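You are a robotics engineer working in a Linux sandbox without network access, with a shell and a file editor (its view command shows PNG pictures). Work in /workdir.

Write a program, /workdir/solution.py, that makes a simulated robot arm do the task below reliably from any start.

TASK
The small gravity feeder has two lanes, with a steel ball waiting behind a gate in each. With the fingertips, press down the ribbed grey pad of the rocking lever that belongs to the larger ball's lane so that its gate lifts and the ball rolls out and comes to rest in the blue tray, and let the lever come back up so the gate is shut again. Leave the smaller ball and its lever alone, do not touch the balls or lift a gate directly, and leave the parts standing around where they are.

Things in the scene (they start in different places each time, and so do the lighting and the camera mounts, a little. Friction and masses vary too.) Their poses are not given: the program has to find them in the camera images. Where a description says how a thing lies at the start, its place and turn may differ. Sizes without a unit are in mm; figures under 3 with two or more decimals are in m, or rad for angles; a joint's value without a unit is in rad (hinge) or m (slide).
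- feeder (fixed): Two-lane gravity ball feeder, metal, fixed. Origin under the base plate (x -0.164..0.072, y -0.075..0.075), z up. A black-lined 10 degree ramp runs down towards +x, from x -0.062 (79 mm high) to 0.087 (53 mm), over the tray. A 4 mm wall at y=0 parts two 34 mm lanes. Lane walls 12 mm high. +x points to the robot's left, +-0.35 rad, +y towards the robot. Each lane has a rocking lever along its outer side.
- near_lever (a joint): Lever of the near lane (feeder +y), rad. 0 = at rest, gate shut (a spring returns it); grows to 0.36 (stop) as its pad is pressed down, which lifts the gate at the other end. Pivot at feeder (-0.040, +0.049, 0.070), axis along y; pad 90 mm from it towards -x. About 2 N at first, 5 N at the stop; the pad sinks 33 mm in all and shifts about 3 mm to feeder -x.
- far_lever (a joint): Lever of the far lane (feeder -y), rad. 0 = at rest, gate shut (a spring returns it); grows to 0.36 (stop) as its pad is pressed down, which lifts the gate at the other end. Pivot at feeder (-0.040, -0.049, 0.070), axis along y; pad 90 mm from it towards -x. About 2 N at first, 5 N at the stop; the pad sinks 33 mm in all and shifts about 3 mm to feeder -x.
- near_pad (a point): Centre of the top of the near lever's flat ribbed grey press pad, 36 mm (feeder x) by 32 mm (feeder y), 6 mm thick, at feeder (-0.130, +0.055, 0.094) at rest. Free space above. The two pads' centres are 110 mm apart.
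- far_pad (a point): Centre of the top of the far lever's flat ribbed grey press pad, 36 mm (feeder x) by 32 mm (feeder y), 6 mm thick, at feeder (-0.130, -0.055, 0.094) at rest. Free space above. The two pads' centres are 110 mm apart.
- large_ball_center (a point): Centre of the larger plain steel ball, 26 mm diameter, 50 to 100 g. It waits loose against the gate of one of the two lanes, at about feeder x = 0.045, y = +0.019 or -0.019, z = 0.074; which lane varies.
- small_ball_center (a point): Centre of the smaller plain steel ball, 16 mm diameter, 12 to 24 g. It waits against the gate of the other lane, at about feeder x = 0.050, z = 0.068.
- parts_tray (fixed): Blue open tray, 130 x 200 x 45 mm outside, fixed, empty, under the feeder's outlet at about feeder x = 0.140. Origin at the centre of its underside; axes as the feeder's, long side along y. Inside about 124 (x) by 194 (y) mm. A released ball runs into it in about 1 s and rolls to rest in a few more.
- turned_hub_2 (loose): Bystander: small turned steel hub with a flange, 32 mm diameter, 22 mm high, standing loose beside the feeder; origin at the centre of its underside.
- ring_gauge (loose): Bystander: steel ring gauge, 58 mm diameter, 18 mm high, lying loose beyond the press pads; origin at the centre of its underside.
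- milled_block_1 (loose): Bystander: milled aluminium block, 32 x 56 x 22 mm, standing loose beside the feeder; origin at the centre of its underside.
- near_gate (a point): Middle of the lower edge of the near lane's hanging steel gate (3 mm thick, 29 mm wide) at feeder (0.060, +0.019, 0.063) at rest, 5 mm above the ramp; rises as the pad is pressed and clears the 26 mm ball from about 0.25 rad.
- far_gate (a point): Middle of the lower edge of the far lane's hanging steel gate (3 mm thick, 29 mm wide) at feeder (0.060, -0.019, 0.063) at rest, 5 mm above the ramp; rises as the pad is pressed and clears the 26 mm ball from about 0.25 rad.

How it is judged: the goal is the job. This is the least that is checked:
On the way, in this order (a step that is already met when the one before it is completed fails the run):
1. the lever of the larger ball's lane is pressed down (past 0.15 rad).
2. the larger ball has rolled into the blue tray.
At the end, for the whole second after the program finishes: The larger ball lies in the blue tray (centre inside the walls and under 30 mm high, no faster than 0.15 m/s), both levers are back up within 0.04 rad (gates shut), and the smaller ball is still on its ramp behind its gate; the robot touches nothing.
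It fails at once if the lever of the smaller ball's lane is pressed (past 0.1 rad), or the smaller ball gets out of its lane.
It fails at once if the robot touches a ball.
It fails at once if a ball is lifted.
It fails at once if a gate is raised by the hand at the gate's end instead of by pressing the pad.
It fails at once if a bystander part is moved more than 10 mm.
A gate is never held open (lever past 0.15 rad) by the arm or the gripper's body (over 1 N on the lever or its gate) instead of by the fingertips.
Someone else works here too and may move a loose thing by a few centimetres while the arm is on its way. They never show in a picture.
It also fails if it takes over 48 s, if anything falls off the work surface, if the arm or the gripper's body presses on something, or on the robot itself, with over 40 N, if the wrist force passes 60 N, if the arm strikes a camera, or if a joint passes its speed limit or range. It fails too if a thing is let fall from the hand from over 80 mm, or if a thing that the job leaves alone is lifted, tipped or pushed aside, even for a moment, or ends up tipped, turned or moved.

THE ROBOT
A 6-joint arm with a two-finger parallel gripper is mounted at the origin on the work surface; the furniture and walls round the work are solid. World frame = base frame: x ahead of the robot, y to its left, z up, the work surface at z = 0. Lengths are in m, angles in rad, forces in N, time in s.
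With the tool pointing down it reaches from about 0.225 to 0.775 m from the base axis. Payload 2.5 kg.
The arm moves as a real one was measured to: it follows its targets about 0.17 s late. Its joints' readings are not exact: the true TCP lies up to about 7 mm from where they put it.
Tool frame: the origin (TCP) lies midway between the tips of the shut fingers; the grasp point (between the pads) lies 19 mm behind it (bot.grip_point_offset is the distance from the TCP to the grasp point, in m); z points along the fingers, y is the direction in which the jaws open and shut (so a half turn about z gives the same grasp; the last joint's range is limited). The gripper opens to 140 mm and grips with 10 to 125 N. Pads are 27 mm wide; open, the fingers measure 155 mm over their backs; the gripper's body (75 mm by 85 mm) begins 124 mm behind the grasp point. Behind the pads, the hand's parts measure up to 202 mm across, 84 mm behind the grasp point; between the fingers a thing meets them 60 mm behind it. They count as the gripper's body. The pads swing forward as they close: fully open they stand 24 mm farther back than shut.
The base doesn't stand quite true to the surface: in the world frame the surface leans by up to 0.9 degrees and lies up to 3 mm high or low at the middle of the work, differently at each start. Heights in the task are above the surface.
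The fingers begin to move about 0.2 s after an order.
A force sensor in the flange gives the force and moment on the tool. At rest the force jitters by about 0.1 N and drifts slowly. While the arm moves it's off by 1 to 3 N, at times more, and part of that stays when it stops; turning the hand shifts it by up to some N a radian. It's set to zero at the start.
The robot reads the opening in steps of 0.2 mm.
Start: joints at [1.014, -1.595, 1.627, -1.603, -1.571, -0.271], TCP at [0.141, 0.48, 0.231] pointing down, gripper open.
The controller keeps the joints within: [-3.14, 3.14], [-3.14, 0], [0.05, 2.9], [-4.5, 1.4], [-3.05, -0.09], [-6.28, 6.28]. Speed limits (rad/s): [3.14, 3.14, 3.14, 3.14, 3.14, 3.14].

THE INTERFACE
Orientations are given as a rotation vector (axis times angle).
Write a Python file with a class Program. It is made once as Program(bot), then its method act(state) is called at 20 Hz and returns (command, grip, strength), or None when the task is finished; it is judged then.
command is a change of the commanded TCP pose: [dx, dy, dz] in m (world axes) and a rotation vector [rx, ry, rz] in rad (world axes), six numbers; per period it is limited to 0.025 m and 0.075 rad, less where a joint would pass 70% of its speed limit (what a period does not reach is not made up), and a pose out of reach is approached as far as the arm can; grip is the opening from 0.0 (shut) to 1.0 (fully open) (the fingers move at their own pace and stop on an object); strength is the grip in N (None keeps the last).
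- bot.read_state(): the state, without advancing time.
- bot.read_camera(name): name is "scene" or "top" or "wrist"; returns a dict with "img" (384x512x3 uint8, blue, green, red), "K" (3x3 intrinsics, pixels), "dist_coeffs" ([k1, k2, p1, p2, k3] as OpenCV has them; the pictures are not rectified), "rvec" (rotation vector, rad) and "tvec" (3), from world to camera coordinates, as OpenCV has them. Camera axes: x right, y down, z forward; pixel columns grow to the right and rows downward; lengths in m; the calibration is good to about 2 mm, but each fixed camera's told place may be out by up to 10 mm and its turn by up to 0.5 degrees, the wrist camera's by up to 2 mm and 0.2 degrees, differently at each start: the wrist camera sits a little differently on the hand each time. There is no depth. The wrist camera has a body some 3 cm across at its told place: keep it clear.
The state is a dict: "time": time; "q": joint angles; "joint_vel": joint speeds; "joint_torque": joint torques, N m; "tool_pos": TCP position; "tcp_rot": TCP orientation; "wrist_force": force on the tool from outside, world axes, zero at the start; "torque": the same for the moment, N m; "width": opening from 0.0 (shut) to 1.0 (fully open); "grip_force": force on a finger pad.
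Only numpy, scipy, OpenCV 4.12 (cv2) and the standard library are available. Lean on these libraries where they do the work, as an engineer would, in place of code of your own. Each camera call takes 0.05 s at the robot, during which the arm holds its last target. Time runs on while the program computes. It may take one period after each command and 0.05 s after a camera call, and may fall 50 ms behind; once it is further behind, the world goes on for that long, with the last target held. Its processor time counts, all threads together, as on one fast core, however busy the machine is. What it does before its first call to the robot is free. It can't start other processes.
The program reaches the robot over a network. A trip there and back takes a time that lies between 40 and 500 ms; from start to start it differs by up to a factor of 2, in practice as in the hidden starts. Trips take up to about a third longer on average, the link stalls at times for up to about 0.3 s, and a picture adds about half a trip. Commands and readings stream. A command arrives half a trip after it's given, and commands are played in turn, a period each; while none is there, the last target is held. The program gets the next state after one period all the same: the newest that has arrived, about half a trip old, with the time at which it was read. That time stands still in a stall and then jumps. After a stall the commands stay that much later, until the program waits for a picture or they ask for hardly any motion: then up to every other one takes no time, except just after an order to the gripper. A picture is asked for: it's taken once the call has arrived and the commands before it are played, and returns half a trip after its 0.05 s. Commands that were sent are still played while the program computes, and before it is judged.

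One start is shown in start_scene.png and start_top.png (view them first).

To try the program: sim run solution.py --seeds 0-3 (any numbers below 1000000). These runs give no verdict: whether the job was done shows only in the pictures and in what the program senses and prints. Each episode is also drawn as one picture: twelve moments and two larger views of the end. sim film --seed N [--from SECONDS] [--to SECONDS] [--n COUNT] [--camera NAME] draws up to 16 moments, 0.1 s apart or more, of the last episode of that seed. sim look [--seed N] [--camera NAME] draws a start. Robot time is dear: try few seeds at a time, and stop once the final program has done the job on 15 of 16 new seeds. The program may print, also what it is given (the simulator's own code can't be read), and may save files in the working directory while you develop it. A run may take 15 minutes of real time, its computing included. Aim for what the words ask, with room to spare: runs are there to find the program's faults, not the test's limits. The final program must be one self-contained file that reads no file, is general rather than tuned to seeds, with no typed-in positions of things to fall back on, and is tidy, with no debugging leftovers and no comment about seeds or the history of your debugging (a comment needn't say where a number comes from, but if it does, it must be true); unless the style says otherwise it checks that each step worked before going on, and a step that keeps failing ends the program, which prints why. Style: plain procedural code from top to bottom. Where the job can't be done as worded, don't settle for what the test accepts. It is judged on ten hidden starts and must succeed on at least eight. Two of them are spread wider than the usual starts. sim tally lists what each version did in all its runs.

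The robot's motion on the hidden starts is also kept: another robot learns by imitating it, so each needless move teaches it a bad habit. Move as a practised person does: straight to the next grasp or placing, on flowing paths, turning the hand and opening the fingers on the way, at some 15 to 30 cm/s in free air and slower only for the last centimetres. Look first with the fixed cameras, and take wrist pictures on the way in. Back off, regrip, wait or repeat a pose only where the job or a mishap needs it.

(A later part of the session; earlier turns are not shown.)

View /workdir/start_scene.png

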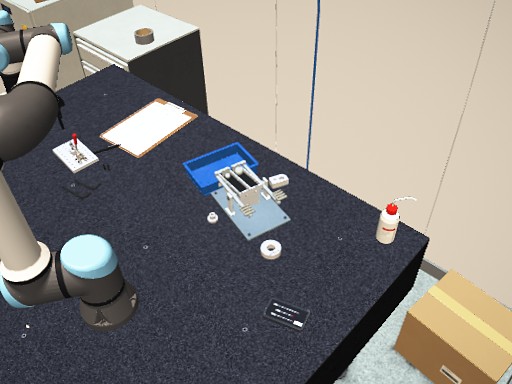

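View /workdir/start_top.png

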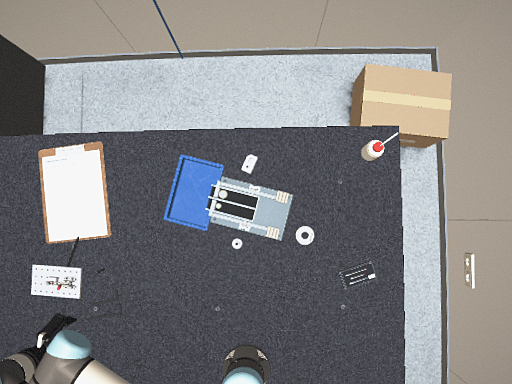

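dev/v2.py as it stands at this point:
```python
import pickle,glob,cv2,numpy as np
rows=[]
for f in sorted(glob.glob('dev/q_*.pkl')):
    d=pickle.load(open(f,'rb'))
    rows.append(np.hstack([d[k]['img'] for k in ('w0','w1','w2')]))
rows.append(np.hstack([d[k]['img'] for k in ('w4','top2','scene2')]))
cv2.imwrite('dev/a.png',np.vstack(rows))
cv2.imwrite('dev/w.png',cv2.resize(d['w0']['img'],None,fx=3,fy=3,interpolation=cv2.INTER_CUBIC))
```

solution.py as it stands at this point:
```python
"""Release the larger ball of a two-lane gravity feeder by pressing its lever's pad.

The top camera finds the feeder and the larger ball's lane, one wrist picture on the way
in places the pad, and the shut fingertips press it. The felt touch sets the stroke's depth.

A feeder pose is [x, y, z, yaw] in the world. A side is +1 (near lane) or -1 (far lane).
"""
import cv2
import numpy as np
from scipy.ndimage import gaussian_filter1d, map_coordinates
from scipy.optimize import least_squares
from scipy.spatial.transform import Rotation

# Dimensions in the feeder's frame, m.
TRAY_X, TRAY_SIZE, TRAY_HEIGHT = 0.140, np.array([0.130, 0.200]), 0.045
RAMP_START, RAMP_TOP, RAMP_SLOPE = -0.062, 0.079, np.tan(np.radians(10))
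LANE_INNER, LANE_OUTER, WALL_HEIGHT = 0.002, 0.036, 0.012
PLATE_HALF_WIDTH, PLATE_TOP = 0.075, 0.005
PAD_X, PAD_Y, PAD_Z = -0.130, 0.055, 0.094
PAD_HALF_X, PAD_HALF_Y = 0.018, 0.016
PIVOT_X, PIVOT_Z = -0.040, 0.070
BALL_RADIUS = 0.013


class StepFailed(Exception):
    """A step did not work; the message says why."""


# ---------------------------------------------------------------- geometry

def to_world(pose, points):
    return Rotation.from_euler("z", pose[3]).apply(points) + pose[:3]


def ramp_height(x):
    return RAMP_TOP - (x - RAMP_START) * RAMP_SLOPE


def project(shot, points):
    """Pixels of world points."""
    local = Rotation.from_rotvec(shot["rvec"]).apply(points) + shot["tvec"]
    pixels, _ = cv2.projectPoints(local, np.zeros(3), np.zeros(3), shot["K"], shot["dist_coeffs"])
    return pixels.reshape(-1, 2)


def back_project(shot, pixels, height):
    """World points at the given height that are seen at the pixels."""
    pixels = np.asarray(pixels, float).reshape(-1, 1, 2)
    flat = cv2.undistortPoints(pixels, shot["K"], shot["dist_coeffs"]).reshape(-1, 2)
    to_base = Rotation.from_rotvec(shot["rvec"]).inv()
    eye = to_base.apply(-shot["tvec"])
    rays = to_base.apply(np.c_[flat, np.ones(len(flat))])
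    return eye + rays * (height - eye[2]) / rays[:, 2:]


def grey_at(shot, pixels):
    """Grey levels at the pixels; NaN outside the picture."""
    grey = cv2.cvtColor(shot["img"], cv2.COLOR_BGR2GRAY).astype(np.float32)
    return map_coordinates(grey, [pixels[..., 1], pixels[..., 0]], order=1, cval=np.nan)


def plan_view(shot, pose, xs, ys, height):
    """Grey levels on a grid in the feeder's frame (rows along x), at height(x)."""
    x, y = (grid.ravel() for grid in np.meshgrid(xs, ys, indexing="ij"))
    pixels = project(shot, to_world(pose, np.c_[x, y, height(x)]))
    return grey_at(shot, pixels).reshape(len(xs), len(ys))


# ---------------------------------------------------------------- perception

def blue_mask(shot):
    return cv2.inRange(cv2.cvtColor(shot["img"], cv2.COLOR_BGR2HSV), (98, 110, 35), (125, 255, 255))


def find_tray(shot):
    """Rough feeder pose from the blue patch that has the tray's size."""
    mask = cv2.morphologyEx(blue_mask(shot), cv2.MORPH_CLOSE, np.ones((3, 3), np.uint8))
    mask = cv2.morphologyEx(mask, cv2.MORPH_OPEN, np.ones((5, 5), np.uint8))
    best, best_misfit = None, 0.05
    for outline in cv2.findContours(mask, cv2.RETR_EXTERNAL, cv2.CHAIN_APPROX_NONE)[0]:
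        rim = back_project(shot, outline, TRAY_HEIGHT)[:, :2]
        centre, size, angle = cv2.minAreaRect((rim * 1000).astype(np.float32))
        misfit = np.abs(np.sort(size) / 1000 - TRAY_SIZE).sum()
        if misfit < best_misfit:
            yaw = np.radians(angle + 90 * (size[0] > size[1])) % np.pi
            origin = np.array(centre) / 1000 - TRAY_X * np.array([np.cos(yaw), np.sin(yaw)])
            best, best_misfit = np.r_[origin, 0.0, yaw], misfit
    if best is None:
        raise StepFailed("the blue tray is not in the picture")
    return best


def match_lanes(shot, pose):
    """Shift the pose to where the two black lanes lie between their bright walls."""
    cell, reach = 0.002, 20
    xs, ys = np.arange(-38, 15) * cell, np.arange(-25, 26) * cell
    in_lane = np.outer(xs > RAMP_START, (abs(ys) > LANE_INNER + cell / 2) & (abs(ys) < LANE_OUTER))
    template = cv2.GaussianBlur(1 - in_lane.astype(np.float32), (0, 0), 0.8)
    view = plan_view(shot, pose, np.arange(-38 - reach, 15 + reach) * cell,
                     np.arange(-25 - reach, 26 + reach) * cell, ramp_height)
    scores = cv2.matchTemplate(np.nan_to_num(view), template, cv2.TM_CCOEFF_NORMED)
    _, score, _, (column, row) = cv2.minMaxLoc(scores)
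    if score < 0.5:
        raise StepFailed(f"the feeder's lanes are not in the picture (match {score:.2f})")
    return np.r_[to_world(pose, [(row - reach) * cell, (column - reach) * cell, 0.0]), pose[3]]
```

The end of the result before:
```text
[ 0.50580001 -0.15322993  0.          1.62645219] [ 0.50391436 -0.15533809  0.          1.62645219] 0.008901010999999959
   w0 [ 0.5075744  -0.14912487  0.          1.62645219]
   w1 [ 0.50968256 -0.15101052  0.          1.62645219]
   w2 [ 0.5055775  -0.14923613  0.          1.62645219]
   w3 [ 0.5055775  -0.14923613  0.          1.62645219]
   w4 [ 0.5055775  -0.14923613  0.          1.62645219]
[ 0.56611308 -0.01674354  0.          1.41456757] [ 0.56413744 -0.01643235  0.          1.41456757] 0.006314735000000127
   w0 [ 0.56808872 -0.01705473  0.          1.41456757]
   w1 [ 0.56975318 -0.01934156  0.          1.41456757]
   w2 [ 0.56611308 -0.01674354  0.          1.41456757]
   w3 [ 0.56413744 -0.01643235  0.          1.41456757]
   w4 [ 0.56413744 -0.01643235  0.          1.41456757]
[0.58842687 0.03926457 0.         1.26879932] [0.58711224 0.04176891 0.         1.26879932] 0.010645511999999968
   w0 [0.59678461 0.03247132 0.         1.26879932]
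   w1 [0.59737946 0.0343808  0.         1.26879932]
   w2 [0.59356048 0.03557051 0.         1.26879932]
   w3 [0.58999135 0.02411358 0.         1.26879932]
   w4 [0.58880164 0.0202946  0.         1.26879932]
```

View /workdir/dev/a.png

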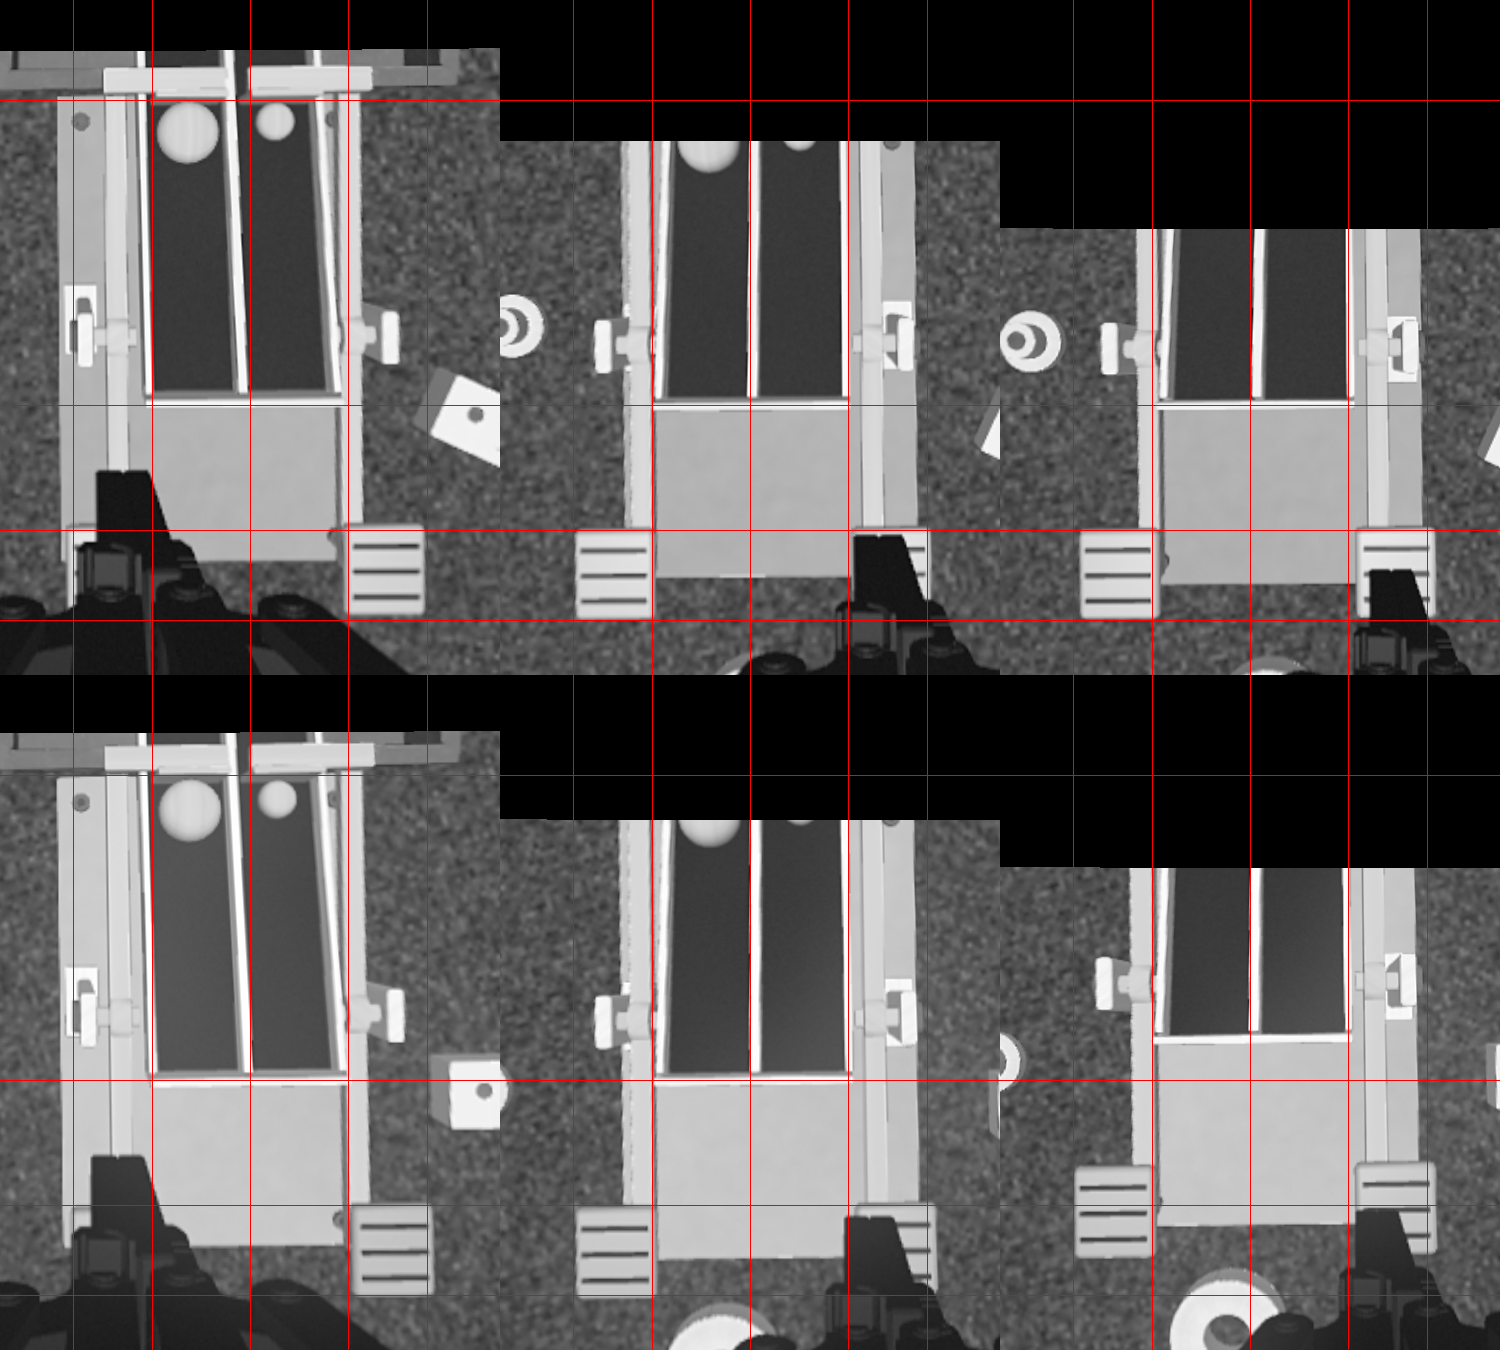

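```bash
cd /workdir; cat >> solution.py <<'E'


def edge(start, end, towards_bright, count):
    """Rows of [point, unit vector to the brighter side] along a straight edge."""
    return np.c_[np.linspace(start, end, count), np.tile(towards_bright, (count, 1))]


def pad_edges(side):
    """The two sides of each of the three dark grooves on a pad at rest."""
    y = side * PAD_Y
    return np.vstack([edge((x + way * 0.001, y - 0.010, PAD_Z), (x + way * 0.001, y + 0.010, PAD_Z), (way, 0, 0), 6)
                      for x in PAD_X + GROOVE_PITCH * np.array([-1, 0, 1]) for way in (1, -1)])


def feeder_edges(side):
    """Edges that the hand does not hide when it hovers over this side's lever."""
    def wall(y, way):
        return edge(*[(x, y, ramp_height(x) + WALL_HEIGHT) for x in (-0.055, 0.045)], (0, way, 0), 14)

    top = RAMP_TOP + WALL_HEIGHT
    outer = -side * (PAD_Y + PAD_HALF_Y)
    edges = [pad_edges(-side),
             edge((PAD_X - 0.013, outer, PAD_Z), (PAD_X + 0.013, outer, PAD_Z), (0, side, 0), 12),
             edge((-0.010, side * PLATE_HALF_WIDTH, PLATE_TOP), (0.060, side * PLATE_HALF_WIDTH, PLATE_TOP), (0, -side, 0), 14)]
    for s in (1, -1):
        edges += [wall(s * LANE_INNER, -s), wall(s * LANE_OUTER, s),
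                  edge((RAMP_START, s * 0.007, top), (RAMP_START, s * 0.031, top), (-1, 0, 0), 6),
                  edge((0.0705, s * 0.010, 0.088), (0.0705, s * 0.028, 0.088), (-1, 0, 0), 8)]
    return np.vstack(edges)


def find_edges(shot, pose, edges, reach):
    """Search across each edge, up to reach pixels: found pixels, search directions, validity."""
    pixels = project(shot, to_world(pose, edges[:, :3]))
    across = project(shot, to_world(pose, edges[:, :3] + 0.001 * edges[:, 3:])) - pixels
    across /= np.linalg.norm(across, axis=1, keepdims=True)
    steps = np.arange(-reach - 2, reach + 2.1, 0.25)
    profiles = grey_at(shot, pixels[:, None] + steps[:, None] * across[:, None])
    rise = np.nan_to_num(gaussian_filter1d(profiles, 2, axis=1, order=1)) * (abs(steps) <= reach)
    return pixels + steps[rise.argmax(axis=1), None] * across, across, rise.max(axis=1) > 3


def fit_feeder(shot, pose, side):
    """Refine the pose so that the feeder's edges fall on those in the picture."""
    edges = feeder_edges(side)
    for reach in (5, 3, 2):
        found, across, seen = find_edges(shot, pose, edges, reach)

        def misfit(candidate):
            return ((project(shot, to_world(candidate, edges[:, :3])) - found) * across).sum(axis=1)[seen]

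        fit = least_squares(misfit, pose, loss="soft_l1", f_scale=0.5, x_scale=[1, 1, 3, 10], max_nfev=10)
        pose = fit.x
    agreeing = np.sum(abs(fit.fun) < 1) / len(edges)
    return pose, agreeing, misfit(pose), seen
E
sed -i 's/^PAD_HALF_X, PAD_HALF_Y = .*/PAD_HALF_Y, GROOVE_PITCH = 0.016, 0.010/' solution.py
cat > dev/t2.py <<'E'
import sys;sys.path.insert(0,'.')
from solution import *
import pickle,glob,time
np.set_printoptions(precision=4,suppress=True,linewidth=200)
rows=[]
for f in sorted(glob.glob('dev/q_*.pkl')):
    d=pickle.load(open(f,'rb'))
    p=match_lanes(d['top'],find_tray(d['top']));print(p)
    q0=match_lanes(d['w1'],p)
    for k,s in (('w0',1),('w1',1),('w2',-1),('w3',-1),('w4',-1)):
        t=time.process_time();q,a,r,seen=fit_feeder(d[k],q0,s);t=time.process_time()-t
        R=np.full(len(seen),np.nan);R[seen]=r
        g=np.split(R,np.cumsum([6]*6+[12,14]+[14,14,6,8]*2)[:-1])
        print('  ',k,q,'%.2f %.3f'%(a,t),np.round([np.nanmedian(x) if np.isfinite(x).any() else 9 for x in g],1))
        if k=='w1':
            im=cv2.resize(d[k]['img'],None,fx=3,fy=3,interpolation=cv2.INTER_CUBIC)
            for u in project(d[k],to_world(q,feeder_edges(s)[:,:3])): cv2.circle(im,tuple(np.round(u*3+1).astype(int).tolist()),1,(0,0,255),-1)
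            rows.append(im[:950,740:1340])
cv2.imwrite('dev/a.png',np.hstack(rows))
E
python3 dev/t2.py
```

View /workdir/dev/a.png

```text
[ 0.5039 -0.1553  0.      1.6265]
   w0 [ 0.5063 -0.1468  0.0049  1.6259] 0.54 0.016 [ 9.   9.   9.   9.   9.   9.   9.  -1.7  0.5 -0.  -0.5  0.  -0.4 -0.  -0.5  0.3]
   w1 [ 0.5057 -0.147   0.0049  1.627 ] 0.89 0.013 [ 0.  -0.2  0.  -0.  -0.2 -0.   0.  -1.5  0.  -0.3 -0.1  0.  -0.3  0.  -0.   0.3]
   w2 [ 0.5062 -0.147   0.0026  1.631 ] 0.90 0.013 [ 0.  -0.  -0.2  0.2 -0.2  0.1 -0.6  1.5 -0.  -0.5 -0.3 -0.  -0.4  0.  -0.4 -0. ]
   w3 [ 0.506  -0.1468  0.0027  1.632 ] 0.77 0.013 [ 0.3 -0.   0.   0.2 -0.2  0.2 -0.7  1.7  0.5 -0.2 -0.   9.  -0.2 -0.  -0.3  9. ]
   w4 [ 0.5059 -0.1467  0.0027  1.6336] 0.76 0.013 [ 0.3 -0.   0.   0.2  0.   0.2 -0.5  2.   0.3 -0.  -0.   9.  -0.5  0.  -0.3  9. ]
[ 0.5641 -0.0164  0.      1.4146]
   w0 [ 0.567  -0.0155  0.0048  1.4187] 0.79 0.014 [ 9.  -2.1  0.1  9.  -0.2  0.2 -0.4 -0.4 -0.   0.  -0.7 -0.1 -0.2 -0.  -0.2  0.3]
   w1 [ 0.5669 -0.0156  0.0044  1.4168] 0.99 0.013 [-0.   0.  -0.   0.3 -0.   0.  -0.2 -0.3 -0.1 -0.2 -0.7 -0.2  0.  -0.  -0.4  0.8]
   w2 [ 0.5668 -0.0153  0.0032  1.4254] 0.86 0.012 [-0.2  0.2  0.   0.2  0.  -0.  -0.4  0.8  0.5 -0.3 -0.2  9.  -0.  -0.  -0.3  9. ]
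   w3 [ 0.5664 -0.0149  0.0033  1.4304] 0.66 0.014 [-0.1 -0.   0.   0.1 -0.1 -0.  -0.2  1.1  0.2 -0.2  0.2  9.   0.1  0.4 -0.1  9. ]
   w4 [ 0.5664 -0.0148  0.0035  1.4307] 0.66 0.014 [ 0.3  0.1  0.   0.1  0.  -0.  -0.3  1.   0.5  0.   0.5  9.  -0.2  0.2 -0.3  9. ]
[0.5871 0.0418 0.     1.2688]
   w0 [0.5957 0.0368 0.0072 1.2808] 0.81 0.012 [ 9.   9.  -2.  -0.2  0.2  0.  -0.1 -0.3  0.3  0.3  0.  -0.  -0.1  0.  -0.4  0.2]
   w1 [0.5955 0.0369 0.0074 1.2797] 1.00 0.012 [ 0.1 -0.   0.1 -0.   0.  -0.   0.  -0.2 -0.3 -0.3  0.1  0.  -0.1 -0.   0.   0. ]
   w2 [0.5953 0.0369 0.007  1.2853] 0.86 0.013 [ 0.3 -0.1  0.  -0.   0.  -0.  -0.2  0.2  0.2  0.  -0.   9.   0.3  0.3  0.4  9. ]
   w3 [0.5952 0.0375 0.0075 1.2894] 0.71 0.013 [ 0.  -0.3  0.3  0.1  0.2  0.2 -0.  -0.   0.3  0.5  0.5  9.   0.2  0.3  0.   9. ]
   w4 [0.5951 0.0375 0.0075 1.2899] 0.67 0.014 [ 0.2  0.   0.2  0.1  0.2  0.1 -0.1  0.3  0.2  0.3  0.5  9.  -0.1  0.5  0.   9. ]
```

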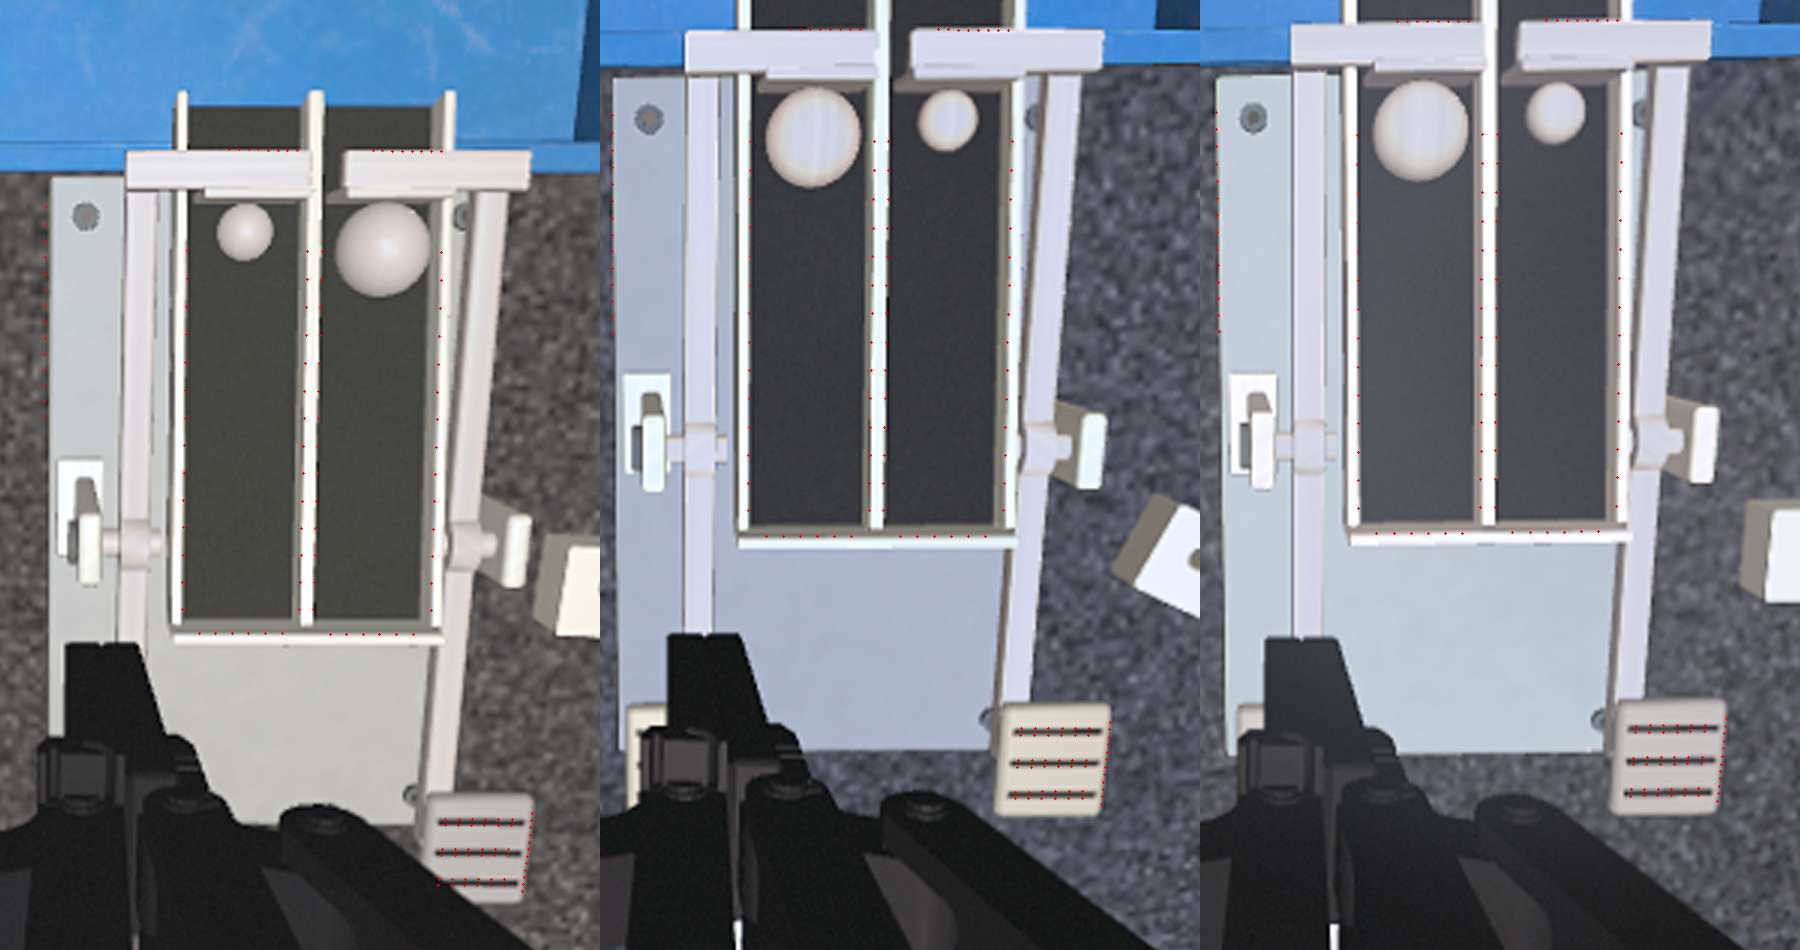

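```bash
cd /workdir; python3 - <<'E'
s=open('solution.py').read()
s=s.replace('''(0, side, 0), 12),
             edge((-0.010, side * PLATE_HALF_WIDTH, PLATE_TOP), (0.060, side * PLATE_HALF_WIDTH, PLATE_TOP), (0, -side, 0), 14)]''','''(0, side, 0), 12)]''')
s=s.replace("PLATE_HALF_WIDTH, PLATE_TOP = 0.075, 0.005\n","GATE_BAR_X, GATE_BAR_Z = 0.0705, 0.088\n")
s=s.replace("(0.0705, s * 0.010, 0.088), (0.0705, s * 0.028, 0.088)","(GATE_BAR_X, s * 0.010, GATE_BAR_Z), (GATE_BAR_X, s * 0.028, GATE_BAR_Z)")
s=s.replace('''    agreeing = np.sum(abs(fit.fun) < 1) / len(edges)
    return pose, agreeing, misfit(pose), seen
''','''    agreeing = np.sum(abs(fit.fun) < 1) / len(edges)
    if agreeing < 0.6:
        raise StepFailed(f"only {agreeing:.0%} of the feeder's edges are where they should be")
    return pose


def larger_ball_side(shot, pose):
    """The lane whose waiting place holds clearly more bright steel."""
    xs, ys = np.arange(0.024, 0.052, 0.001), np.arange(0.008, 0.0305, 0.001)
    bright = {}
    for side in (1, -1):
        lining = plan_view(shot, pose, xs - 0.05, side * ys, ramp_height)
        place = plan_view(shot, pose, xs, side * ys, lambda x: ramp_height(x) + BALL_RADIUS)
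        bright[side] = np.nanmean(place) - np.nanmedian(lining)
    side = max(bright, key=bright.get)
    if not bright[side] > max(1.3 * bright[-side], 20):
        raise StepFailed("cannot tell which ball is the larger")
    return side


def ball_in_tray(empty, shot, pose):
    """World position of a ball-sized patch that has covered the tray's blue, or None."""
    corners = np.array([[-1, -1], [-1, 1], [1, 1], [1, -1]]) * (TRAY_SIZE / 2 - 0.003) + [TRAY_X, 0]
    outline = project(shot, to_world(pose, np.c_[corners, np.full(4, TRAY_HEIGHT)]))
    inside = cv2.fillConvexPoly(np.zeros(shot["img"].shape[:2], np.uint8), np.round(outline).astype(np.int32), 255)
    covered = inside & blue_mask(empty) & ~blue_mask(shot)
    covered = cv2.morphologyEx(covered, cv2.MORPH_OPEN, np.ones((3, 3), np.uint8))
    _, _, stats, centres = cv2.connectedComponentsWithStats(covered)
    span = project(shot, to_world(pose, [[TRAY_X, 0, BALL_RADIUS], [TRAY_X, BALL_RADIUS, BALL_RADIUS]]))
    share = stats[:, cv2.CC_STAT_AREA] / (np.pi * np.sum((span[1] - span[0]) ** 2))
    best = np.argmin(abs(share - 1))
    if not 0.25 < share[best] < 1.8:
        return None
    return back_project(shot, centres[best], BALL_RADIUS)[0]


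def press_depth(angle):
    """How far the fingertips sink to turn a lever by angle; their pivot-side edge bears on the pad."""
    arm = PIVOT_X - PRESS_X - FINGER_HALF_WIDTH
    return arm * np.tan(angle) - (PAD_Z - PIVOT_Z) * (1 / np.cos(angle) - 1)


# ---------------------------------------------------------------- motion
# The steps below are generators: each yields one command per period and is sent the next state.
# "hand" holds the commanded TCP position and orientation, and the newest state.

def step_to(hand, position, turn=(0.0, 0.0, 0.0)):
    """One period's command, with the fingers shut."""
    command = np.r_[position - hand["position"], turn]
    hand["position"] = np.array(position)
    hand["rotation"] = Rotation.from_rotvec(turn) * hand["rotation"]
    hand["state"] = yield command, 0.0, GRIP_STRENGTH


def hold(hand, seconds):
    for _ in range(round(seconds / PERIOD)):
        yield from step_to(hand, hand["position"])


def glide(hand, points, rotation=None, start_speed=0.0, end_speed=0.0, top_speed=TRAVEL_SPEED):
    """Follow the Bezier curve from the present position by the points, turning on the way."""
    controls = np.vstack([hand["position"], points])
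    path = BPoly(controls[:, None], [0, 1])((1 - np.cos(np.linspace(0, np.pi, 200))) / 2)
    along = np.r_[0, np.cumsum(np.linalg.norm(np.diff(path, axis=0), axis=1))]
    speed = np.minimum(np.sqrt(start_speed ** 2 + 2 * ACCELERATION * along),
                       np.sqrt(end_speed ** 2 + 2 * ACCELERATION * (along[-1] - along))).clip(max=top_speed)
    times = np.r_[0, np.cumsum(2 * np.diff(along) / (speed[1:] + speed[:-1]))]
    ticks = np.linspace(0, times[-1], int(np.ceil(times[-1] / PERIOD)) + 1)
    turn = np.zeros(3) if rotation is None else (rotation * hand["rotation"].inv()).as_rotvec()
    shares = np.diff(np.interp(ticks, times, along)) / along[-1]
    for position, share in zip(interp1d(times, path, axis=0)(ticks[1:]), shares):
        yield from step_to(hand, position, turn * share)


def pointing_down(pose):
    """Hand orientation with the wrist camera over the ramp."""
    return Rotation.from_euler("xz", [np.pi, pose[3]])


def press(hand, pad_height, angle):
    """Sink until the lever stands at angle. Returns the pad's height as felt, or None if untouched."""
    free_force = hand["state"]["wrist_force"][2]
    free_height, touched, settled = hand["state"]["tool_pos"][2], False, 0
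    while settled < 2:
        height, force = hand["state"]["tool_pos"][2], hand["state"]["wrist_force"][2] - free_force
        gap = pad_height - press_depth(angle) - hand["position"][2]
        sink = np.clip(gap * 0.35, -PRESS_SPEED * PERIOD, PRESS_SPEED * PERIOD)
        yield from step_to(hand, hand["position"] + [0, 0, sink])
        settled = settled + 1 if abs(height - hand["position"][2]) < 0.0005 else 0
    return pad_height


def release_larger_ball(bot):
    state = bot.read_state()
    hand = {"position": state["tool_pos"], "rotation": Rotation.from_rotvec(state["tcp_rot"]), "state": state}

    empty = bot.read_camera("top")
    top_pose = match_lanes(empty, find_tray(empty))
    side = larger_ball_side(empty, top_pose)

    yield from glide(hand, [to_world(top_pose, [LOOK_X, side * PAD_Y, LOOK_Z])], pointing_down(top_pose))
    shot = bot.read_camera("wrist")
    pose = fit_feeder(shot, match_lanes(shot, top_pose), side)
    side = larger_ball_side(shot, pose)
    print(top_pose, pose, side)

    pad = to_world(pose, [PRESS_X, side * PAD_Y, PAD_Z])
    yield from glide(hand, [pad + [0, 0, 0.06], pad + [0, 0, 0.012]], pointing_down(pose), end_speed=PRESS_SPEED)
    yield from press(hand, pad[2], 0.29)
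    for _ in range(2):
        print(ball_in_tray(empty, bot.read_camera("top"), top_pose))
    bot.read_camera("wrist")
    yield from glide(hand, [pad + [0, 0, 0.006]], top_speed=0.05, end_speed=0.05)
    yield from glide(hand, [pad + [0, 0, 0.05]], start_speed=0.05)
    for _ in range(8):
        yield from hold(hand, 0.3)
        print(hand["state"]["time"], ball_in_tray(empty, bot.read_camera("top"), top_pose))
    bot.read_camera("wrist");bot.read_camera("scene")


class Program:
    def __init__(self, bot):
        self.steps = release_larger_ball(bot)
        self.started = False

    def act(self, state):
        try:
            command = self.steps.send(state if self.started else None)
        except StopIteration:
            return None
        except StepFailed as failure:
            print(f"Stopped: {failure}")
            return None
        self.started = True
        return command
''')
s=s.replace('''BALL_RADIUS = 0.013
''','''BALL_RADIUS = 0.013

# Where the TCP goes in the feeder's frame, m.
LOOK_X, LOOK_Z = -0.075, 0.195
PRESS_X = -0.134
FINGER_HALF_WIDTH = 0.0135

PERIOD = 0.05
TRAVEL_SPEED, PRESS_SPEED, ACCELERATION = 0.30, 0.035, 0.6
GRIP_STRENGTH = 40
''')
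s=s.replace("from scipy.ndimage","from scipy.interpolate import BPoly, interp1d\nfrom scipy.ndimage")
open('solution.py','w').write(s)
E
cat > dev/wrap.txt <<'E'

import pickle as _p, time as _t
_P=Program
class _B:
    def __init__(s,b,log): s.b=b;s.log=log
    def read_state(s): return s.b.read_state()
    def read_camera(s,n):
        c=s.b.read_camera(n);s.log['shots'].append((n,len(s.log['st']),c));return c
class Program:
    def __init__(s,bot):
        s.log={'shots':[],'st':[],'cmd':[]};s.p=_P(_B(bot,s.log))
    def act(s,st):
        s.log['st'].append(st);r=s.p.act(st);s.log['cmd'].append(r)
        if r is None:
            f='/workdir/dev/r_%d.pkl'%(_t.time()*1000);_p.dump(s.log,open(f,'wb'));print(f)
        return r
E
cat solution.py dev/wrap.txt > dev/logged.py; sim run dev/logged.py --seeds 3-5
cat > dev/f.py <<'E'
import pickle,sys,numpy as np
for f in sys.argv[1:]:
    L=pickle.load(open(f,'rb'));z=L['st'][0]['tool_pos'][2];print(f,[(n,i) for n,i,_ in L['shots']])
    for i,(s,c) in enumerate(zip(L['st'],L['cmd'])):
        if c is None: break
        z+=c[0][2]
        if s['tool_pos'][2]<.135 or z<.135: print(i,'%.2f cmd %.1f z %.1f'%(s['time'],z*1e3,s['tool_pos'][2]*1e3),np.round(s['wrist_force'],2))
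E
python3 dev/f.py dev/r_*.pkl
```

```text
seed 3: stopped at 48.00 s: out of time (48.0 s)
  peaks (forces smoothed over 0.04 s; joint_speed as a share of its limit): {'wrist_N': 8.77, 'joint_speed': 0.3}
  printed:
    [ 0.50391436 -0.15533809  0.          1.62645219] [ 0.50606108 -0.14693483  0.00276348  1.63324722] -1
seed 4: ran (14.23 s)
  peaks (forces smoothed over 0.04 s; joint_speed as a share of its limit): {'wrist_N': 8.68, 'joint_speed': 0.24}
  printed:
    [0.58711224 0.04176891 0.         1.26879932] [0.59548837 0.03706402 0.00778635 1.28017076] 1
    [0.62415162 0.22781951 0.013     ]
    [0.62415162 0.22781951 0.013     ]
    8.0583 [0.62415162 0.22781951 0.013     ]
    8.6417 [0.62415162 0.22781951 0.013     ]
    9.2083 [0.62415162 0.22781951 0.013     ]
    9.7833 [0.62402091 0.22762196 0.013     ]
    10.3333 [0.62415162 0.22781951 0.013     ]
    10.9083 [0.62402091 0.22762196 0.013     ]
    11.4917 [0.62402091 0.22762196 0.013     ]
    12.0667 [0.62415162 0.22781951 0.013     ]
    /workdir/dev/r_1799213187449.pkl
seed 5: ran (14.77 s)
  peaks (forces smoothed over 0.04 s; joint_speed as a share of its limit): {'wrist_N': 8.07, 'joint_speed': 0.27}
  printed:
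    [ 0.56413744 -0.01643235  0.          1.41456757] [ 0.56691754 -0.0156127   0.00462994  1.41699464] 1
    [0.57513779 0.17438333 0.013     ]
    [0.57535016 0.17437351 0.013     ]
    8.325 [0.57513779 0.17438333 0.013     ]
    8.9333 [0.57527772 0.17459234 0.013     ]
    9.5333 [0.57527772 0.17459234 0.013     ]
    10.1333 [0.57515072 0.1747978  0.013     ]
    10.75 [0.57513779 0.17438333 0.013     ]
    11.3667 [0.57513779 0.17438333 0.013     ]
    11.9583 [0.57527772 0.17459234 0.013     ]
    12.5417 [0.57527772 0.17459234 0.013     ]
    /workdir/dev/r_1799213187342.pkl
seed 3 drawn, picture: /workdir/pics/film_9_3.png
seed 4 drawn, picture: /workdir/pics/film_9_4.png
seed 5 drawn, picture: /workdir/pics/film_9_5.png
3 run
dev/r_1799213187342.pkl [('top', 1), ('wrist', 56), ('top', 111), ('top', 111), ('wrist', 111), ('top', 140), ('top', 146), ('top', 152), ('top', 158), ('top', 164), ('top', 170), ('top', 176), ('top', 182), ('wrist', 182), ('scene', 182)]
66 3.80 cmd 129.1 z 184.2 [ 0.17 -0.01  0.6 ]
67 3.85 cmd 122.4 z 179.3 [-0.2  -0.83  0.08]
68 3.90 cmd 117.0 z 174.0 [-0.12 -0.08 -1.23]
69 3.93 cmd 113.1 z 170.6 [-0.41 -0.61  1.07]
70 4.00 cmd 110.6 z 162.3 [ 0.69 -0.    0.68]
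71 4.05 cmd 108.9 z 154.6 [ 0.51 -0.85  1.02]
72 4.10 cmd 107.1 z 146.4 [-0.47 -0.78  0.44]
73 4.15 cmd 105.4 z 138.5 [-0.44 -1.07 -0.32]
74 4.20 cmd 103.6 z 131.1 [-0.38 -0.92 -0.03]
75 4.25 cmd 101.9 z 124.7 [ 0.04 -0.05  0.04]
76 4.29 cmd 100.1 z 120.3 [-0.28 -0.63 -0.22]
77 4.34 cmd 98.4 z 116.2 [ 0.31 -0.18  0.75]
78 4.40 cmd 96.6 z 112.5 [ 0.58 -0.44  0.39]
79 4.43 cmd 94.9 z 110.7 [ 0.36 -0.24  0.31]
80 4.50 cmd 93.1 z 107.8 [-0.04 -0.11  0.08]
81 4.55 cmd 91.4 z 105.9 [-0.18 -0.68  0.3 ]
82 4.59 cmd 89.6 z 104.3 [ 0.44 -0.79  0.24]
83 4.65 cmd 87.9 z 102.2 [ 0.16 -0.17 -0.  ]
84 4.70 cmd 86.1 z 100.4 [-0.22 -0.56  0.53]
85 4.75 cmd 84.4 z 98.6 [-0.26 -0.03  0.33]
86 4.80 cmd 82.6 z 96.9 [-0.24 -0.3  -0.35]
87 4.84 cmd 80.9 z 95.5 [-1.79 -1.9   3.51]
88 4.90 cmd 79.1 z 93.6 [-1.59 -3.05  3.62]
89 4.95 cmd 77.9 z 91.9 [-1.64 -3.22  3.97]
90 5.00 cmd 77.1 z 90.2 [-1.5  -3.94  4.17]
91 5.05 cmd 76.6 z 88.5 [-1.45 -4.2   4.03]
92 5.09 cmd 76.3 z 87.1 [-1.06 -4.32  4.48]
93 5.14 cmd 76.1 z 85.3 [-0.89 -5.03  4.62]
94 5.19 cmd 75.9 z 83.6 [-1.14 -5.37  4.68]
95 5.25 cmd 75.8 z 81.7 [-1.06 -5.72  4.67]
96 5.29 cmd 75.8 z 80.4 [-1.21 -6.11  3.94]
97 5.35 cmd 75.7 z 79.1 [-0.88 -6.47  4.37]
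98 5.40 cmd 75.7 z 78.2 [-1.15 -6.82  3.8 ]
99 5.45 cmd 75.7 z 77.6 [-0.84 -7.08  4.07]
100 5.50 cmd 75.7 z 77.2 [-0.89 -6.98  4.47]
101 5.55 cmd 75.7 z 76.8 [-0.71 -7.26  4.04]
102 5.60 cmd 75.7 z 76.6 [-0.87 -7.36  4.24]
103 5.65 cmd 75.7 z 76.4 [-1.39 -7.23  3.94]
104 5.69 cmd 75.7 z 76.4 [-0.8  -5.3   4.05]
105 5.73 cmd 75.7 z 76.3 [-0.51 -5.58  4.46]
106 5.80 cmd 75.7 z 76.2 [-0.5  -5.27  5.06]
107 5.85 cmd 75.7 z 76.2 [-0.24 -4.78  4.7 ]
108 5.90 cmd 75.7 z 76.1 [-0.12 -3.91  4.26]
109 5.95 cmd 75.7 z 76.1 [-0.22 -3.9   4.31]
110 5.99 cmd 76.3 z 76.1 [-0.19 -3.76  4.38]
111 6.92 cmd 78.3 z 76.1 [-0.16 -3.8   4.39]
112 6.97 cmd 80.7 z 76.1 [-0.32 -3.78  4.69]
113 7.03 cmd 83.1 z 76.1 [-0.19 -4.05  4.46]
114 7.06 cmd 85.5 z 76.1 [-0.28 -3.86  4.36]
115 7.12 cmd 87.9 z 76.2 [-0.29 -3.99  4.32]
116 7.17 cmd 90.3 z 76.5 [-0.28 -3.81  4.25]
117 7.22 cmd 92.7 z 77.4 [-0.03 -3.56  3.83]
118 7.28 cmd 95.1 z 78.8 [-0.21 -3.31  4.2 ]
119 7.33 cmd 97.5 z 80.7 [-0.1  -1.8   3.98]
120 7.38 cmd 99.9 z 82.7 [ 0.5  -0.73  3.41]
121 7.42 cmd 102.2 z 84.9 [0.15 0.39 3.  ]
122 7.47 cmd 104.6 z 87.1 [0.66 1.46 2.38]
123 7.53 cmd 107.7 z 89.4 [-0.06  1.22  2.6 ]
124 7.58 cmd 112.0 z 91.8 [0.27 1.41 1.54]
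125 7.62 cmd 117.7 z 94.1 [0.06 0.98 1.41]
126 7.67 cmd 124.7 z 96.5 [0.09 1.03 1.29]
127 7.72 cmd 132.0 z 98.8 [-0.2  -0.6  -0.75]
128 7.78 cmd 138.0 z 101.2 [-0.18 -0.2  -0.12]
129 7.83 cmd 142.6 z 103.9 [-0.13 -0.25 -0.85]
130 7.88 cmd 146.0 z 107.2 [-0.01 -0.74 -0.66]
131 7.92 cmd 148.0 z 111.4 [ 0.19 -0.49 -1.16]
132 7.97 cmd 148.6 z 116.7 [ 0.43 -0.03 -0.57]
133 8.03 cmd 148.6 z 122.7 [ 0.52  0.41 -0.04]
134 8.07 cmd 148.6 z 128.8 [ 0.25 -0.26  0.3 ]
135 8.11 cmd 148.6 z 132.6 [ 0.43 -0.42  0.04]
dev/r_1799213187449.pkl [('top', 1), ('wrist', 53), ('top', 108), ('top', 108), ('wrist', 108), ('top', 137), ('top', 143), ('top', 149), ('top', 155), ('top', 161), ('top', 167), ('top', 173), ('top', 179), ('wrist', 179), ('scene', 179)]
63 3.62 cmd 132.3 z 184.6 [0.49 1.49 0.56]
64 3.67 cmd 125.6 z 179.8 [-0.3   0.6   0.32]
65 3.72 cmd 120.2 z 173.7 [0.74 0.56 1.48]
66 3.77 cmd 116.3 z 166.4 [0.4  0.33 0.6 ]
67 3.82 cmd 113.8 z 158.2 [ 0.12 -0.16  0.67]
68 3.87 cmd 112.0 z 149.9 [ 0.06 -0.51 -0.05]
69 3.91 cmd 110.3 z 143.1 [-0.3  -0.67 -0.99]
70 3.97 cmd 108.5 z 134.6 [ 0.15 -0.87 -0.78]
71 3.97 cmd 106.8 z 134.6 [ 0.15 -0.87 -0.78]
72 3.97 cmd 105.0 z 134.6 [ 0.15 -0.87 -0.78]
73 3.97 cmd 103.3 z 134.6 [ 0.15 -0.87 -0.78]
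74 3.97 cmd 101.5 z 134.6 [ 0.15 -0.87 -0.78]
75 4.22 cmd 99.8 z 114.4 [ 0.71 -0.1  -0.08]
76 4.27 cmd 98.0 z 113.3 [ 0.32  0.04 -0.46]
77 4.31 cmd 96.3 z 112.8 [-0.05 -0.22  0.32]
78 4.36 cmd 94.5 z 112.1 [0.25 0.04 0.49]
79 4.42 cmd 92.8 z 110.9 [0.12 0.11 0.48]
80 4.47 cmd 91.0 z 109.5 [0.18 0.35 0.  ]
81 4.52 cmd 89.3 z 107.9 [-0.03  0.22  0.25]
82 4.57 cmd 87.5 z 106.3 [0.15 0.5  0.08]
83 4.62 cmd 85.8 z 104.6 [ 0.18  0.21 -0.01]
84 4.67 cmd 84.0 z 102.9 [ 0.34  0.14 -0.09]
85 4.71 cmd 82.3 z 101.5 [-0.09 -0.75  2.23]
86 4.76 cmd 81.1 z 99.8 [-1.35 -2.63  4.03]
87 4.82 cmd 80.3 z 97.9 [-1.26 -3.18  4.24]
88 4.87 cmd 79.8 z 96.2 [-0.98 -2.88  4.25]
89 4.92 cmd 79.4 z 94.5 [-0.98 -3.3   4.22]
90 4.97 cmd 79.2 z 92.8 [-1.94 -3.95  4.25]
91 5.02 cmd 79.1 z 91.0 [-1.5  -4.36  4.4 ]
92 5.07 cmd 79.0 z 89.3 [-2.02 -4.29  4.14]
93 5.12 cmd 78.9 z 87.5 [-1.73 -5.22  4.15]
94 5.16 cmd 78.9 z 86.1 [-1.7  -5.25  4.36]
95 5.22 cmd 78.9 z 84.2 [-1.42 -5.95  4.26]
96 5.27 cmd 78.8 z 82.9 [-1.71 -6.69  4.71]
97 5.31 cmd 78.8 z 82.0 [-1.9  -6.71  4.67]
98 5.37 cmd 78.8 z 81.0 [-2.2  -6.4   4.42]
99 5.41 cmd 78.8 z 80.5 [-2.09 -6.66  4.67]
100 5.47 cmd 78.8 z 80.1 [-2.28 -6.65  4.74]
101 5.52 cmd 78.8 z 79.8 [-2.03 -6.66  4.57]
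102 5.57 cmd 78.8 z 79.5 [-1.27 -4.67  4.64]
103 5.62 cmd 78.8 z 79.4 [-1.54 -4.86  4.6 ]
104 5.67 cmd 78.8 z 79.3 [-1.53 -5.1   4.63]
105 5.71 cmd 78.8 z 79.3 [-0.99 -3.83  4.9 ]
106 5.77 cmd 78.8 z 79.3 [-1.   -3.73  4.66]
107 5.82 cmd 79.5 z 79.2 [-0.83 -2.99  4.82]
108 6.66 cmd 81.5 z 79.2 [-0.77 -2.55  4.45]
109 6.72 cmd 83.9 z 79.2 [-0.83 -2.85  4.22]
110 6.76 cmd 86.3 z 79.2 [-0.65 -2.48  4.32]
111 6.82 cmd 88.7 z 79.2 [-0.51 -2.69  4.12]
112 6.86 cmd 91.1 z 79.4 [-0.53 -2.79  4.2 ]
113 6.91 cmd 93.5 z 80.0 [-0.19 -2.31  3.91]
114 6.97 cmd 95.8 z 81.4 [ 0.14 -2.32  3.68]
115 7.02 cmd 98.2 z 83.2 [ 0.15 -1.4   3.89]
116 7.06 cmd 100.6 z 84.8 [ 0.28 -0.71  3.97]
117 7.12 cmd 103.0 z 87.2 [0.68 0.54 2.95]
118 7.17 cmd 105.4 z 89.1 [1.18 1.49 2.61]
119 7.22 cmd 107.8 z 91.1 [1.18 1.61 2.42]
120 7.27 cmd 110.8 z 93.3 [0.93 2.02 2.46]
121 7.32 cmd 115.2 z 95.5 [0.99 1.71 2.44]
122 7.35 cmd 120.8 z 97.0 [0.94 1.8  1.85]
123 7.42 cmd 127.9 z 100.1 [0.68 1.74 1.19]
124 7.46 cmd 135.2 z 102.1 [ 0.16 -0.02  0.06]
125 7.52 cmd 141.1 z 104.8 [-0.57 -0.11 -0.59]
126 7.57 cmd 145.8 z 107.6 [ 0.21  0.13 -0.29]
127 7.60 cmd 149.1 z 109.8 [ 0.46  0.34 -0.55]
128 7.67 cmd 151.1 z 115.4 [ 0.41  0.49 -1.01]
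129 7.72 cmd 151.8 z 120.9 [ 0.18  0.15 -0.3 ]
130 7.76 cmd 151.8 z 125.9 [ 1.02 -0.23 -0.51]
131 7.82 cmd 151.8 z 132.9 [ 0.86 -0.18  0.18]
```

View /workdir/pics/film_9_4.png

```bash
cd /workdir; cat > dev/v3.py <<'E'
import pickle,glob,cv2,numpy as np
rows=[]
for f in sorted(glob.glob('dev/r_*.pkl')):
    S=pickle.load(open(f,'rb'))['shots']
    rows.append(np.hstack([cv2.resize(S[2][2]['img'][100:292,130:386],None,fx=2,fy=2),S[4][2]['img'],S[-2][2]['img']]))
cv2.imwrite('dev/a.png',np.vstack(rows))
E
python3 dev/v3.py; time (for s in $(seq 100 139); do sim look --seed $s --camera top; done) | tail -3; ls pics | head -60
```

View /workdir/dev/a.png

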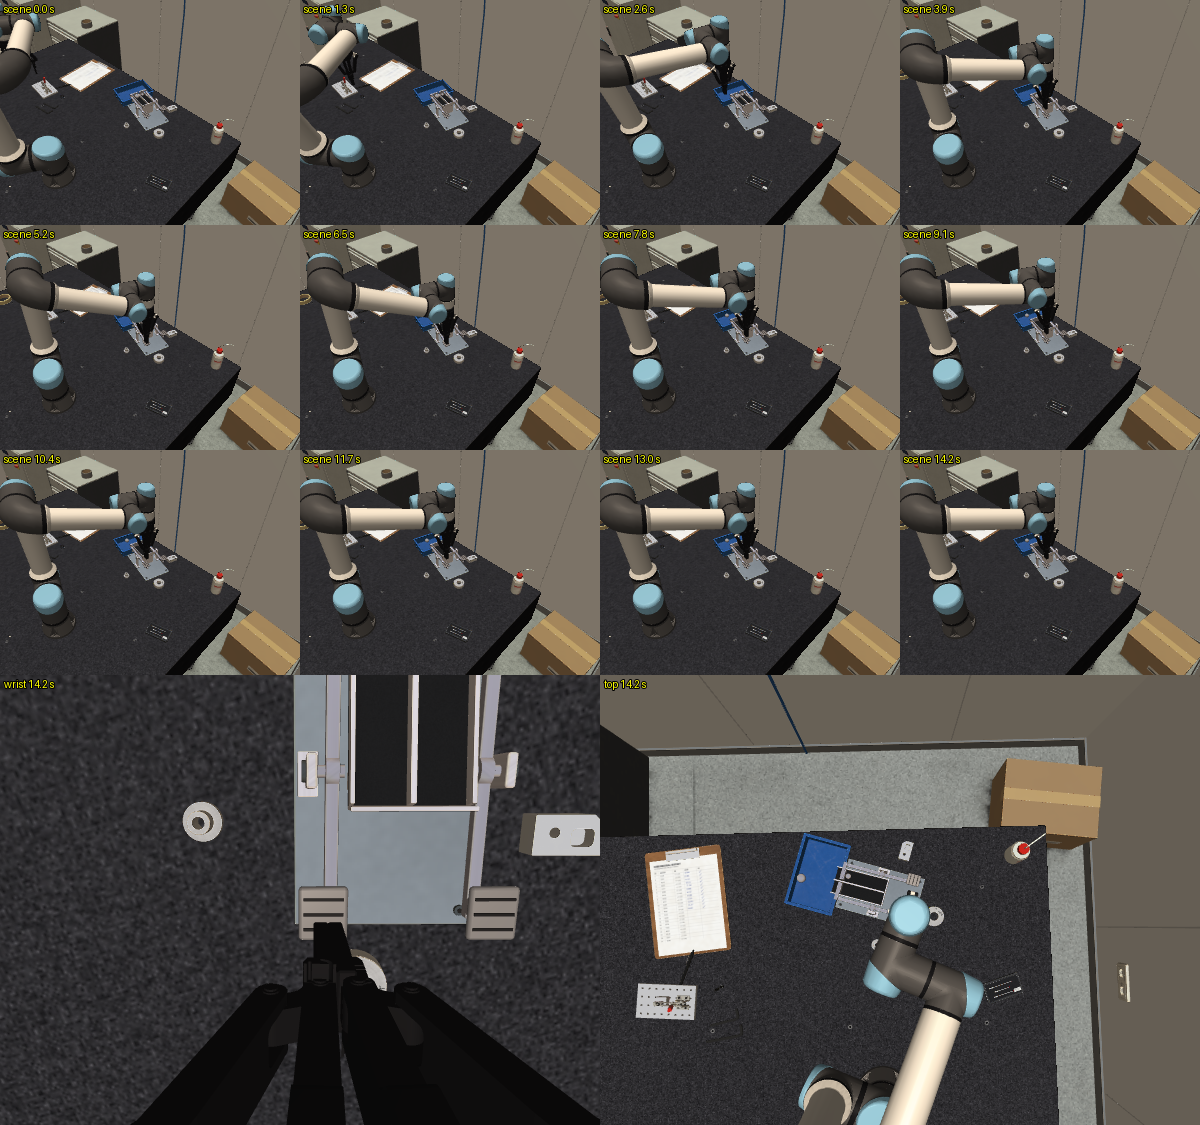

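```text
picture: /workdir/pics/look_39.png
picture: /workdir/pics/look_40.png
picture: /workdir/pics/look_41.png
film_6_3.png
film_6_4.png
film_6_5.png
film_9_3.png
film_9_4.png
film_9_5.png
look_1.png
look_10.png
look_11.png
look_12.png
look_13.png
look_14.png
look_15.png
look_16.png
look_17.png
look_18.png
look_19.png
look_2.png
look_20.png
look_21.png
look_22.png
look_23.png
look_24.png
look_25.png
look_26.png
look_27.png
look_28.png
look_29.png
look_3.png
look_30.png
look_31.png
look_32.png
look_33.png
look_34.png
look_35.png
look_36.png
look_37.png
look_38.png
look_39.png
look_4.png
look_40.png
look_41.png
look_5.png
look_6.png
look_7.png
look_8.png
look_9.png

real	1m7.933s
user	0m0.928s
sys	0m0.192s
```

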